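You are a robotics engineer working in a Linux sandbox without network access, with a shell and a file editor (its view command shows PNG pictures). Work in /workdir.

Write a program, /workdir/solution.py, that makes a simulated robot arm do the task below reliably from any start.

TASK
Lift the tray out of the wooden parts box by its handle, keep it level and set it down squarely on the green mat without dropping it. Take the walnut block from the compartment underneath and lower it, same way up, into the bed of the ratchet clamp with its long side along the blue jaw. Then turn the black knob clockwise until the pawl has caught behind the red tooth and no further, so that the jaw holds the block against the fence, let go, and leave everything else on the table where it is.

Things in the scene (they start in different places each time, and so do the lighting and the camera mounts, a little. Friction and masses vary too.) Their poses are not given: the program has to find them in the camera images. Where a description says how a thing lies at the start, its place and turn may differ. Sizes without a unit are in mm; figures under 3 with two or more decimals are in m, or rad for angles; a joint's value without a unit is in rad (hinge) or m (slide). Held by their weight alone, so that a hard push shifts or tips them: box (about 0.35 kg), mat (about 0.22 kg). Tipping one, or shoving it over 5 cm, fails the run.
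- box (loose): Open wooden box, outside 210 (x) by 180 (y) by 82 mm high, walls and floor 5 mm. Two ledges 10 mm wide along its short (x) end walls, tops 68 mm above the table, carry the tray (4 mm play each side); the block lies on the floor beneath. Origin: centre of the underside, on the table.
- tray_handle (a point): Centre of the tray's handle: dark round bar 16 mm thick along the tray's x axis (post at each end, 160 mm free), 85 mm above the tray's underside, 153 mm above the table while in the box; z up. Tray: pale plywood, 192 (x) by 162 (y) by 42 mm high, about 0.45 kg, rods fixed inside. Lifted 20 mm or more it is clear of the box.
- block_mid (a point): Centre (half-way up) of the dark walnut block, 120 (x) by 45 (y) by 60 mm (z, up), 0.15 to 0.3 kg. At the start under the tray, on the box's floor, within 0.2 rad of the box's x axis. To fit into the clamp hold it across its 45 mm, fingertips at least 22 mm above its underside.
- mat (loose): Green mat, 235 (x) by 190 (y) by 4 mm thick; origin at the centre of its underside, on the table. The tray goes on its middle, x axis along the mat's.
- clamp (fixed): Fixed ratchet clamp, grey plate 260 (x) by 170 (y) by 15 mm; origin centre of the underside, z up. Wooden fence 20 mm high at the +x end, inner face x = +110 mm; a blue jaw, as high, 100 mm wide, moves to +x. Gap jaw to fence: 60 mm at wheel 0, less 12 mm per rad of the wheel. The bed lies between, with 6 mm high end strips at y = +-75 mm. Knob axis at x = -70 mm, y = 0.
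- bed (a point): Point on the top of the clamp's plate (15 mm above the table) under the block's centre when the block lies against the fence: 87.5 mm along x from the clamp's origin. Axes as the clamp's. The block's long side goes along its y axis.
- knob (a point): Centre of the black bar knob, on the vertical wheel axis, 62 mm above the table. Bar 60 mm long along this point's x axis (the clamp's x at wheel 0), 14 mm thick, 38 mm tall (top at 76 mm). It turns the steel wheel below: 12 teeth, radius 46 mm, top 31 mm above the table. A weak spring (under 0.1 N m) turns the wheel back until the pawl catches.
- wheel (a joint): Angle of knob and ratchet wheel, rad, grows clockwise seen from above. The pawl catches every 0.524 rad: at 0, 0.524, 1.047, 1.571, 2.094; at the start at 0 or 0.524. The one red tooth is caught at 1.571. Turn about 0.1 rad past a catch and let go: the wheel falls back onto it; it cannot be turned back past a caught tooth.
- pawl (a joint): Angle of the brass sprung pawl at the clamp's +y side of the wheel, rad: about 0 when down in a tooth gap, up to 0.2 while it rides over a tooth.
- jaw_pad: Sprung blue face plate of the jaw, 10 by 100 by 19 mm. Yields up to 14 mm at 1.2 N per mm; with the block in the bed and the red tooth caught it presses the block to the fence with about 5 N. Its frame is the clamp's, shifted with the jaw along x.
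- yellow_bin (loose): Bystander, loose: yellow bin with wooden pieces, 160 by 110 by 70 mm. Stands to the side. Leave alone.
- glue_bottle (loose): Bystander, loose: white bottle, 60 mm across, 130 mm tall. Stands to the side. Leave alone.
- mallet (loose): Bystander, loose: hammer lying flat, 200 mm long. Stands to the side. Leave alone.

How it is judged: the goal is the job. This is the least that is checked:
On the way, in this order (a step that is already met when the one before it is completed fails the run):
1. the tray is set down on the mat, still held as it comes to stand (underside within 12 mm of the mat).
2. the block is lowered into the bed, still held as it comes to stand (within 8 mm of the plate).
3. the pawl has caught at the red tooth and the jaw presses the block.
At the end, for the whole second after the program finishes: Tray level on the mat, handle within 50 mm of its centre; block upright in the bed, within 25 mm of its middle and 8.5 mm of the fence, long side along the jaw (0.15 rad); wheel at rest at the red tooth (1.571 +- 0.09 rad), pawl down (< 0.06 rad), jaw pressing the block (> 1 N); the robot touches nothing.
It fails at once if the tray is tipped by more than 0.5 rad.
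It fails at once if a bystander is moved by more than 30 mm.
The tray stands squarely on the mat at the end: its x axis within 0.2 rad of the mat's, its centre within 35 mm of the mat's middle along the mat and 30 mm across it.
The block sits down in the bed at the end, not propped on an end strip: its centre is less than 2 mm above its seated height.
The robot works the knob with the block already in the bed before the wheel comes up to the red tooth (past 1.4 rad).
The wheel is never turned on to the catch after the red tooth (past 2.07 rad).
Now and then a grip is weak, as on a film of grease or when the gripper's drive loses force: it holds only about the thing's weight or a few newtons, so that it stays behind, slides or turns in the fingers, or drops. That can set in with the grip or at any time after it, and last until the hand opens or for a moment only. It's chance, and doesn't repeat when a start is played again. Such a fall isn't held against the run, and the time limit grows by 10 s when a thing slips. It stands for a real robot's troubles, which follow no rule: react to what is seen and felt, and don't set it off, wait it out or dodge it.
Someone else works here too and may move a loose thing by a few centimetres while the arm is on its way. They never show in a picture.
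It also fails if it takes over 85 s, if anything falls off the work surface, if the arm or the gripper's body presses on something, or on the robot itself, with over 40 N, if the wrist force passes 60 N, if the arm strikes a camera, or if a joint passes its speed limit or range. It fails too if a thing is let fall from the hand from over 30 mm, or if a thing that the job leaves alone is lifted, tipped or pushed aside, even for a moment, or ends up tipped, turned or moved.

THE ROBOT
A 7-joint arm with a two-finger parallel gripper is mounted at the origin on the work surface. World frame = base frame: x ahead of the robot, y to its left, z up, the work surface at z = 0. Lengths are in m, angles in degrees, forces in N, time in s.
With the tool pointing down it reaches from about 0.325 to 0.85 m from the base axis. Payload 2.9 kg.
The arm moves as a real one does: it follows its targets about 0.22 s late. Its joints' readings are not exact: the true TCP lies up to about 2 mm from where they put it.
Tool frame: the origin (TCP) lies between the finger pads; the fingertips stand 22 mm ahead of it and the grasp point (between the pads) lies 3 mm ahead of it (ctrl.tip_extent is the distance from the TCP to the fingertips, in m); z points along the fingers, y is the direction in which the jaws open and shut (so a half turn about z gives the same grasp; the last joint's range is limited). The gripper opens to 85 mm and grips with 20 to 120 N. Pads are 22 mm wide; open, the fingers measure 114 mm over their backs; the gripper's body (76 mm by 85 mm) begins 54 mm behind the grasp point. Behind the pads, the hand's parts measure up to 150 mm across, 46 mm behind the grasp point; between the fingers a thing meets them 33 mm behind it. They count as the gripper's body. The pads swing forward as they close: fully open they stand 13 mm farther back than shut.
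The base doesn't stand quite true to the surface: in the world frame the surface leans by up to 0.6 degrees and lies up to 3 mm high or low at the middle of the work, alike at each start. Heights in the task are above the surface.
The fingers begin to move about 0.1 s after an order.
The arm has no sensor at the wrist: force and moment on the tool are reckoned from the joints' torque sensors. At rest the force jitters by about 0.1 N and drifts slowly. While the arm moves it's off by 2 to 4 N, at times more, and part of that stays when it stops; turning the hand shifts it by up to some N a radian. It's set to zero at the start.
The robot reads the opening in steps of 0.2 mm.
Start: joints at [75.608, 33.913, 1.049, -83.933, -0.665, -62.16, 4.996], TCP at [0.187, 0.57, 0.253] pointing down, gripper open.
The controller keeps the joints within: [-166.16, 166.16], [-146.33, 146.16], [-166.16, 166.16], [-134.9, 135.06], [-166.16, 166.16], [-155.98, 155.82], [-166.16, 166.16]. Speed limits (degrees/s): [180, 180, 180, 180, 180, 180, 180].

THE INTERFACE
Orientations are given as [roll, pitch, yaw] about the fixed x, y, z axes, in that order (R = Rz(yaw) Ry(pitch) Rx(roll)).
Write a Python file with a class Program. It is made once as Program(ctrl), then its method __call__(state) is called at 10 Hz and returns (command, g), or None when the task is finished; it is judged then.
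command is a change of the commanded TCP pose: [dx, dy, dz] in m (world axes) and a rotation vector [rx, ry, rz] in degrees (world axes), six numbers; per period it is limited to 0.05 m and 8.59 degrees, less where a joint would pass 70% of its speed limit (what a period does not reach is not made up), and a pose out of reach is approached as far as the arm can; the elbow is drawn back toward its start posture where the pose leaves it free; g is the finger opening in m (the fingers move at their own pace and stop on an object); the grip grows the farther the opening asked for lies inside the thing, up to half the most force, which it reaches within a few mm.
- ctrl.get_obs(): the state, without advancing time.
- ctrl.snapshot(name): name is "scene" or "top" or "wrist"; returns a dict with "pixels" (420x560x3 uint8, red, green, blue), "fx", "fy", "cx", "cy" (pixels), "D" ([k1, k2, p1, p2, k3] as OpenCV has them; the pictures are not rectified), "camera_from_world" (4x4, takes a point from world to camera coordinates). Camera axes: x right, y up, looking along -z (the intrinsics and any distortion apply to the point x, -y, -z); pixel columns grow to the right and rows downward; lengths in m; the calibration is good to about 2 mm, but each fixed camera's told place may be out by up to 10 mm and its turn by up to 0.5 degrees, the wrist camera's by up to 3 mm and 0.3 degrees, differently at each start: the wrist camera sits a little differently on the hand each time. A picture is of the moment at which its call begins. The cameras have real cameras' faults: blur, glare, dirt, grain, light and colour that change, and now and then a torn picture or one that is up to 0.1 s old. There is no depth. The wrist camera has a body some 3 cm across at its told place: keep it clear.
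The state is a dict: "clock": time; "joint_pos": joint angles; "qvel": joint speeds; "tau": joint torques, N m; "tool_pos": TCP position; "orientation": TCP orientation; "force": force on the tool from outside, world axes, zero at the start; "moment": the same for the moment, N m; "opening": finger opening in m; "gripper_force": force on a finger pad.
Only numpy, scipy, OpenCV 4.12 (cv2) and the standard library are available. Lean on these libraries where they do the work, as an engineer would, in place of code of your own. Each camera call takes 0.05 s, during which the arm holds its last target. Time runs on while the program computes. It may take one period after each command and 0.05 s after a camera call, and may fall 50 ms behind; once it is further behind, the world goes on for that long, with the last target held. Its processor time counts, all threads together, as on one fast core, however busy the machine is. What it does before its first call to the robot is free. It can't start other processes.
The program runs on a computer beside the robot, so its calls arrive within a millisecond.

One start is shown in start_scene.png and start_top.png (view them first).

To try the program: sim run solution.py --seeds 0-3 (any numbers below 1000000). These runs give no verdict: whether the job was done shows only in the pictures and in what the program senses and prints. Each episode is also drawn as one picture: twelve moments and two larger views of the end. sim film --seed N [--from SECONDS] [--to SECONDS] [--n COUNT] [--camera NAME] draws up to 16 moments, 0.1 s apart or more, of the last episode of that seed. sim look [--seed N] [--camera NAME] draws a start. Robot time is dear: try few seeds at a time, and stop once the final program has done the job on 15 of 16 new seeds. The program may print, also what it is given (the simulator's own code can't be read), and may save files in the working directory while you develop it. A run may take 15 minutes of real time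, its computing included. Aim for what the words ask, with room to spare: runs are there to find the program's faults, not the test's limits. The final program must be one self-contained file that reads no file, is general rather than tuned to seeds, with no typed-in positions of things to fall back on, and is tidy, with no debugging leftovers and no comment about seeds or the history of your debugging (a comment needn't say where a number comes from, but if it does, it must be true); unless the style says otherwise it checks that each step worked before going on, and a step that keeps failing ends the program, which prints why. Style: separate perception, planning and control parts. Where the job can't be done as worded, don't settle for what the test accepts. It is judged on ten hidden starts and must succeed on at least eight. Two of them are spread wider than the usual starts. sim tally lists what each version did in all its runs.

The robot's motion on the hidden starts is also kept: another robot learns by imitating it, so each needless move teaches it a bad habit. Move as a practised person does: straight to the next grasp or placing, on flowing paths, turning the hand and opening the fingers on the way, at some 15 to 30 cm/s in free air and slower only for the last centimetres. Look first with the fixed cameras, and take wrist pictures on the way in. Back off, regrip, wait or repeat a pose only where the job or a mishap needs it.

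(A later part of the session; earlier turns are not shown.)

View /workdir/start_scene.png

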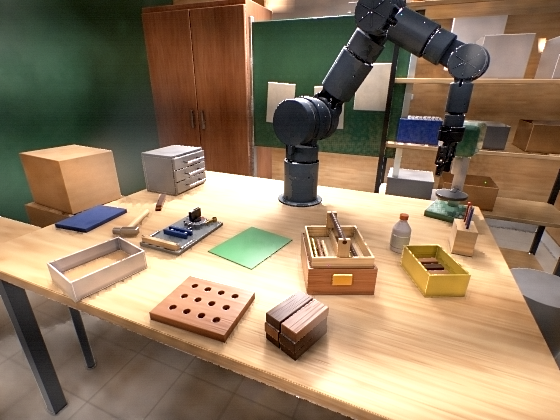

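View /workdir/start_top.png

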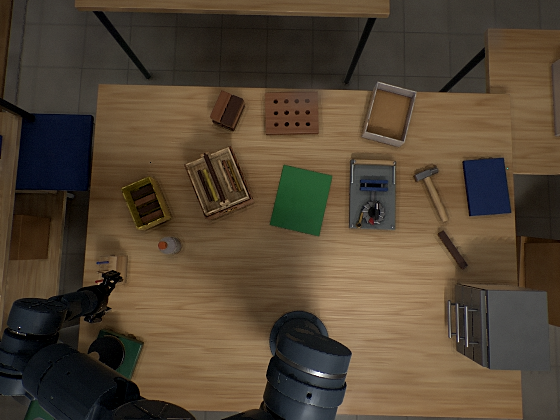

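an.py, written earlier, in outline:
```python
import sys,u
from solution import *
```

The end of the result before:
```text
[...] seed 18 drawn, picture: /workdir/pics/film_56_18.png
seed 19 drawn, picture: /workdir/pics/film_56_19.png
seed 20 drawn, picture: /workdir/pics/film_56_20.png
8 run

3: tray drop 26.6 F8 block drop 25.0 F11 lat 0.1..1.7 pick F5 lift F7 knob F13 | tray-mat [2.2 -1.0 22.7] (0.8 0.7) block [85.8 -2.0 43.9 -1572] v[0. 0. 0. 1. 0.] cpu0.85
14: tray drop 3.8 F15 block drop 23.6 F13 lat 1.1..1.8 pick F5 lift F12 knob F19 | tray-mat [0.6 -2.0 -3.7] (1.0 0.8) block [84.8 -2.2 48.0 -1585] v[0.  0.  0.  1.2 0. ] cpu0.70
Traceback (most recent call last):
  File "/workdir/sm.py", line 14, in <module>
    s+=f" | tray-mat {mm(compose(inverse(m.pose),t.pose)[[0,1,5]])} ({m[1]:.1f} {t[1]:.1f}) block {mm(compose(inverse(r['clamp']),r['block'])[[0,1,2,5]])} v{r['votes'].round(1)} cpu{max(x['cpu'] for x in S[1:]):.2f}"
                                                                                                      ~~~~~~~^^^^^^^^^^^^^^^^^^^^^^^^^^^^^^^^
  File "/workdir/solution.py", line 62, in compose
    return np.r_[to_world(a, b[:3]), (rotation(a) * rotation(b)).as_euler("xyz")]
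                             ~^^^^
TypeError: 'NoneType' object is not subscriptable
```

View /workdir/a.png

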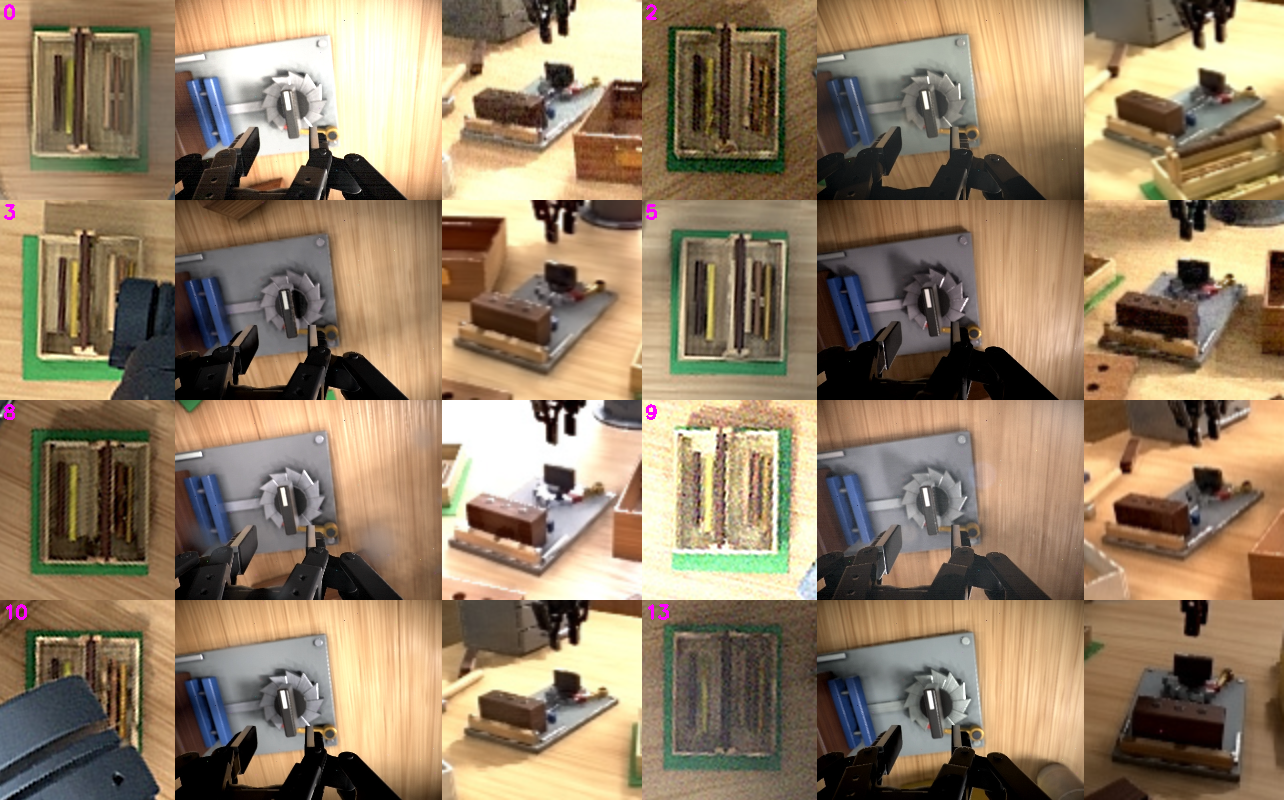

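```bash
cd /workdir; a=$(sim film --seed 17 --from 17.5 --to 27.5 --n 8 --camera wrist | cut -d' ' -f2); b=$(sim film --seed 19 --from 15.5 --to 18.4 --n 8 --camera wrist| cut -d' ' -f2); c=$(sim film --seed 19 --from 14 --to 18.4 --n 4 --camera scene| cut -d' ' -f2); python3 -c "
import cv2,numpy as np
cv2.imwrite('b.png',np.vstack([cv2.resize(i,(1200,i.shape[0]*1200//i.shape[1])) for i in map(cv2.imread,['$a','$b','$c'])]))"; python3 an.py p 3 8 19 6; cp a.png c.png; python3 an.py p 20 16 21 3; python3 -c "
import cv2,numpy as np
cv2.imwrite('a.png',np.vstack([cv2.imread('c.png'),cv2.imread('a.png')]))"; python3 an.py f 3 8 13 | cut -c1-80 | awk 'NR%2'
cat > t4.py <<'E'
from an import *
import glob
D=[(f,u.load(f)) for f in sorted(glob.glob('d/s*.pkl'))]
for f,d in D:
    top,scene=View(d['top']),View(d['scene'])
    R=sorted([(*top.search(PACKED_TRAY,p,.012,.05),i) for i,p in enumerate(top.candidates(TRAY,(0,1,0),TRAY_SEAT,10))],key=lambda r:-r[0])[:3]
    print(f,*[f"#{i} {s:.2f} {top.search(TRAY,p,.008,.05)[0]:.2f} {scene.search(PACKED_TRAY,p,.032,0)[0]:.2f} {mm(p[[0,1,5]])}|" for s,p,i in R])
E
python3 t4.py
```

View /workdir/b.png

View /workdir/a.png

```text
8.28 wrist tray  [463.3 -62.6 46.5 27 42 46] 0.43 0.73 [0.17, 0.03, 0.23, 0.04, 
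8.28 wrist tray  [471.3 -59.0 28.2 -261 -90 48] 0.55 0.72 [0.17, 0.03, 0.23, 0.0
8.28 wrist tray  [468.9 -64.3 41.8 20 -216 152] 0.47 0.72 [0.17, 0.03, 0.23, 0.0
8.28 wrist tray  [464.4 -82.8 5.8 302 -2 24] 0.37 0.72 [0.17, 0.03, 0.23, 0.04, 
8.28 wrist tray  [455.6 -46.5 -12.0 -14 274 16] 0.42 0.81 [0.17, 0.03, 0.23, 0.0
8.28 wrist tray  [465.2 -61.6 12.4 56 10 15] 0.49 0.75 [0.17, 0.03, 0.23, 0.04, 
8.28 wrist tray  [472.3 -70.4 9.2 -337 -145 115] 0.65 0.72 [0.17, 0.03, 0.23, 0.
8.28 wrist tray  [468.5 -63.3 8.9 -15 -171 119] 0.54 0.75 [0.17, 0.03, 0.23, 0.0
8.28 wrist tray  [465.6 -40.6 103.8 403 39 38] 0.48 0.66 [0.17, 0.03, 0.23, 0.04
8.28 wrist tray  [461.6 -53.4 64.2 75 167 14] 0.46 0.73 [0.17, 0.03, 0.23, 0.04,
9.14 wrist tray  [474.0 -70.4 9.3 -339 -169 119] 0.70 0.72 [0.33, 0.33, 0.22, 0.
9.29 wrist tray  [474.5 -70.5 9.3 -341 -174 119] 0.70 0.72 [0.34, 0.35, 0.21, 0.
9.44 wrist tray  [475.3 -69.8 10.6 -340 -176 121] 0.66 0.73 [0.34, 0.21, 0.23, 0
9.59 wrist tray  [469.5 -71.1 9.4 -366 -181 116] 0.56 0.80 [0.35, 0.14, 0.16, 0.
9.74 wrist tray  [458.8 -71.4 9.5 -368 -153 110] 0.48 0.76 [0.27, 0.3, 0.09, 0.1
9.89 wrist tray  [459.0 -68.7 15.8 -361 -136 95] 0.41 0.55 [0.2, 0.02, 0.04, 0.0
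10.04 wrist tray  [485.1 -68.9 18.5 -373 -162 156] 0.37 0.65 [0.21, 0.22, 0.01, 
10.19 wrist tray  [500.1 -102.2 2.9 -366 -197 121] 0.31 0.79 [0.21, 0.28, 0.07, 
10.34 wrist tray  [496.6 -103.7 9.7 -390 -124 121] 0.41 0.75 [0.23, 0.08, 0.12, 
10.49 wrist tray  [492.6 -103.9 11.8 -396 -143 132] 0.48 0.74 [0.25, 0.29, 0.06,
10.64 wrist tray  [498.5 -105.6 11.9 -371 -106 115] 0.46 0.74 [0.26, 0.27, 0.11,
10.79 wrist tray  [500.0 -107.7 9.3 -389 -122 82] 0.33 0.76 [0.24, 0.27, 0.02, 0
10.94 wrist tray  [502.3 -103.2 6.9 -382 -162 78] 0.23 0.76 [0.21, 0.07, 0.11, 0
11.09 wrist tray  [539.3 -116.9 -1.0 -389 -98 67] 0.37 0.67 [0.2, 0.09, 0.07, 0.
11.24 wrist tray  [536.9 -117.6 9.3 -405 -54 34] 0.31 0.64 [0.19, 0.21, 0.08, 0.
11.39 wrist tray  [498.7 -116.0 16.1 -397 -74 11] 0.27 0.63 [0.21, 0.03, 0.07, 0
11.54 wrist tray  [493.9 -117.3 10.6 -387 -68 50] 0.35 0.56 [0.15, 0.05, 0.04, 0
11.69 wrist tray  [490.4 -119.1 20.0 -427 -68 56] 0.28 0.51 [0.13, 0.15, 0.05, 0
11.84 wrist tray  [483.3 -121.8 9.9 -418 -74 -50] 0.34 0.44 [0.13, 0.16, 0.05, 0
11.99 wrist tray  [505.1 -149.8 13.0 -404 -77 303] 0.21 0.50 [0.07, 0.1, -0.04, 
12.14 wrist tray  [477.5 -109.3 20.1 -427 -49 -194] 0.26 0.41 [0.08, 0.09, -0.01
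12.29 wrist tray  [476.2 -135.9 11.7 -382 -44 205] 0.23 0.42 [0.07, 0.1, -0.0, 0
12.44 wrist tray  [483.3 -138.9 8.2 -415 -109 262] 0.22 0.42 [0.07, 0.1, -0.0, 0
12.59 wrist tray  [477.5 -137.0 9.2 -382 -68 221] 0.24 0.42 [0.07, 0.1, -0.0, 0.
12.74 wrist tray  [474.6 -136.2 13.9 -403 -12 200] 0.24 0.40 [0.06, 0.1, -0.0, 0
12.89 wrist tray  [496.8 -131.9 4.9 -403 -63 224] 0.25 0.47 [0.06, 0.1, -0.03, -
d/s00.pkl #0 0.42 0.50 0.33 [544.0 -10.0 216.1]| #3 0.08 0.29 -0.11 [556.0 -631.0 133.0]| #7 0.04 0.25 0.01 [559.0 -80.0 220.2]|
d/s01.pkl #0 0.43 0.46 0.27 [610.0 4.0 -41.6]| #1 0.14 0.32 -0.13 [559.0 -606.0 133.0]| #7 0.12 0.32 -0.04 [573.0 6.0 -128.8]|
d/s02.pkl #0 0.48 0.59 0.28 [465.0 358.0 -41.6]| #2 0.10 0.34 0.30 [464.0 325.0 -41.6]| #5 0.07 0.30 -0.14 [561.0 -631.0 133.0]|
d/s03.pkl #0 0.38 0.53 0.24 [449.0 -203.0 349.1]| #2 0.16 0.23 0.04 [464.0 -243.0 307.5]| #5 0.13 0.27 0.11 [429.0 -151.0 349.1]|
d/s04.pkl #1 0.55 0.55 0.30 [521.0 361.0 -303.4]| #4 0.16 0.22 0.32 [531.0 388.0 -303.4]| #2 0.13 0.22 0.33 [517.0 343.0 -303.4]|
d/s05.pkl #1 0.46 0.54 0.31 [461.0 268.0 261.8]| #0 0.16 0.37 -0.07 [559.0 -627.0 87.3]| #6 0.12 0.21 -0.03 [530.0 53.0 87.3]|
d/s06.pkl #0 0.42 0.57 0.37 [569.0 -273.0 -307.5]| #4 0.25 0.40 0.34 [587.0 -279.0 -303.4]| #3 0.23 0.45 0.08 [536.0 -260.0 -307.5]|
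d/s07.pkl #0 0.36 0.54 0.40 [591.0 -249.0 -261.8]| #9 0.18 0.40 0.36 [608.0 -254.0 -307.5]| #8 0.13 0.38 0.26 [556.0 -239.0 -307.5]|
d/s08.pkl #0 0.45 0.58 0.31 [487.0 242.0 133.0]| #3 0.13 0.48 0.15 [480.0 237.0 41.6]| #4 0.09 0.21 -0.14 [551.0 20.0 -133.0]|
d/s09.pkl #0 0.50 0.65 0.37 [584.0 14.0 216.1]| #3 0.36 0.51 0.40 [597.0 15.0 216.1]| #1 0.12 0.36 -0.11 [565.0 -627.0 87.3]|
d/s10.pkl #1 0.35 0.56 0.34 [634.0 244.0 -307.5]| #0 0.10 0.25 -0.10 [559.0 -622.0 133.0]| #7 0.05 0.16 -0.04 [437.0 -269.0 -41.6]|
d/s11.pkl #2 0.36 0.50 0.31 [605.0 249.0 -261.8]| #4 0.08 0.30 0.36 [596.0 220.0 -216.1]| #3 0.07 0.30 -0.15 [550.0 -631.0 87.3]|
d/s12.pkl #0 0.36 0.61 0.26 [530.0 -224.0 -87.3]| #2 0.11 0.29 0.01 [525.0 -304.0 -87.3]| #4 0.07 0.23 -0.11 [795.0 -312.0 -394.8]|
d/s13.pkl #0 0.27 0.55 0.41 [490.0 -273.0 -477.9]| #3 0.15 0.41 0.39 [508.0 -285.0 -477.9]| #1 0.11 0.30 -0.14 [577.0 -626.0 133.0]|
d/s14.pkl #0 0.37 0.48 0.33 [623.0 -23.0 303.4]| #6 0.29 0.53 0.31 [628.0 -22.0 307.5]| #2 0.09 0.34 -0.13 [565.0 -621.0 87.3]|
d/s15.pkl #0 0.30 0.53 0.21 [624.0 310.0 -45.7]| #7 0.17 0.41 0.23 [651.0 310.0 -0.0]| #2 0.13 0.30 -0.13 [569.0 -627.0 87.3]|
```

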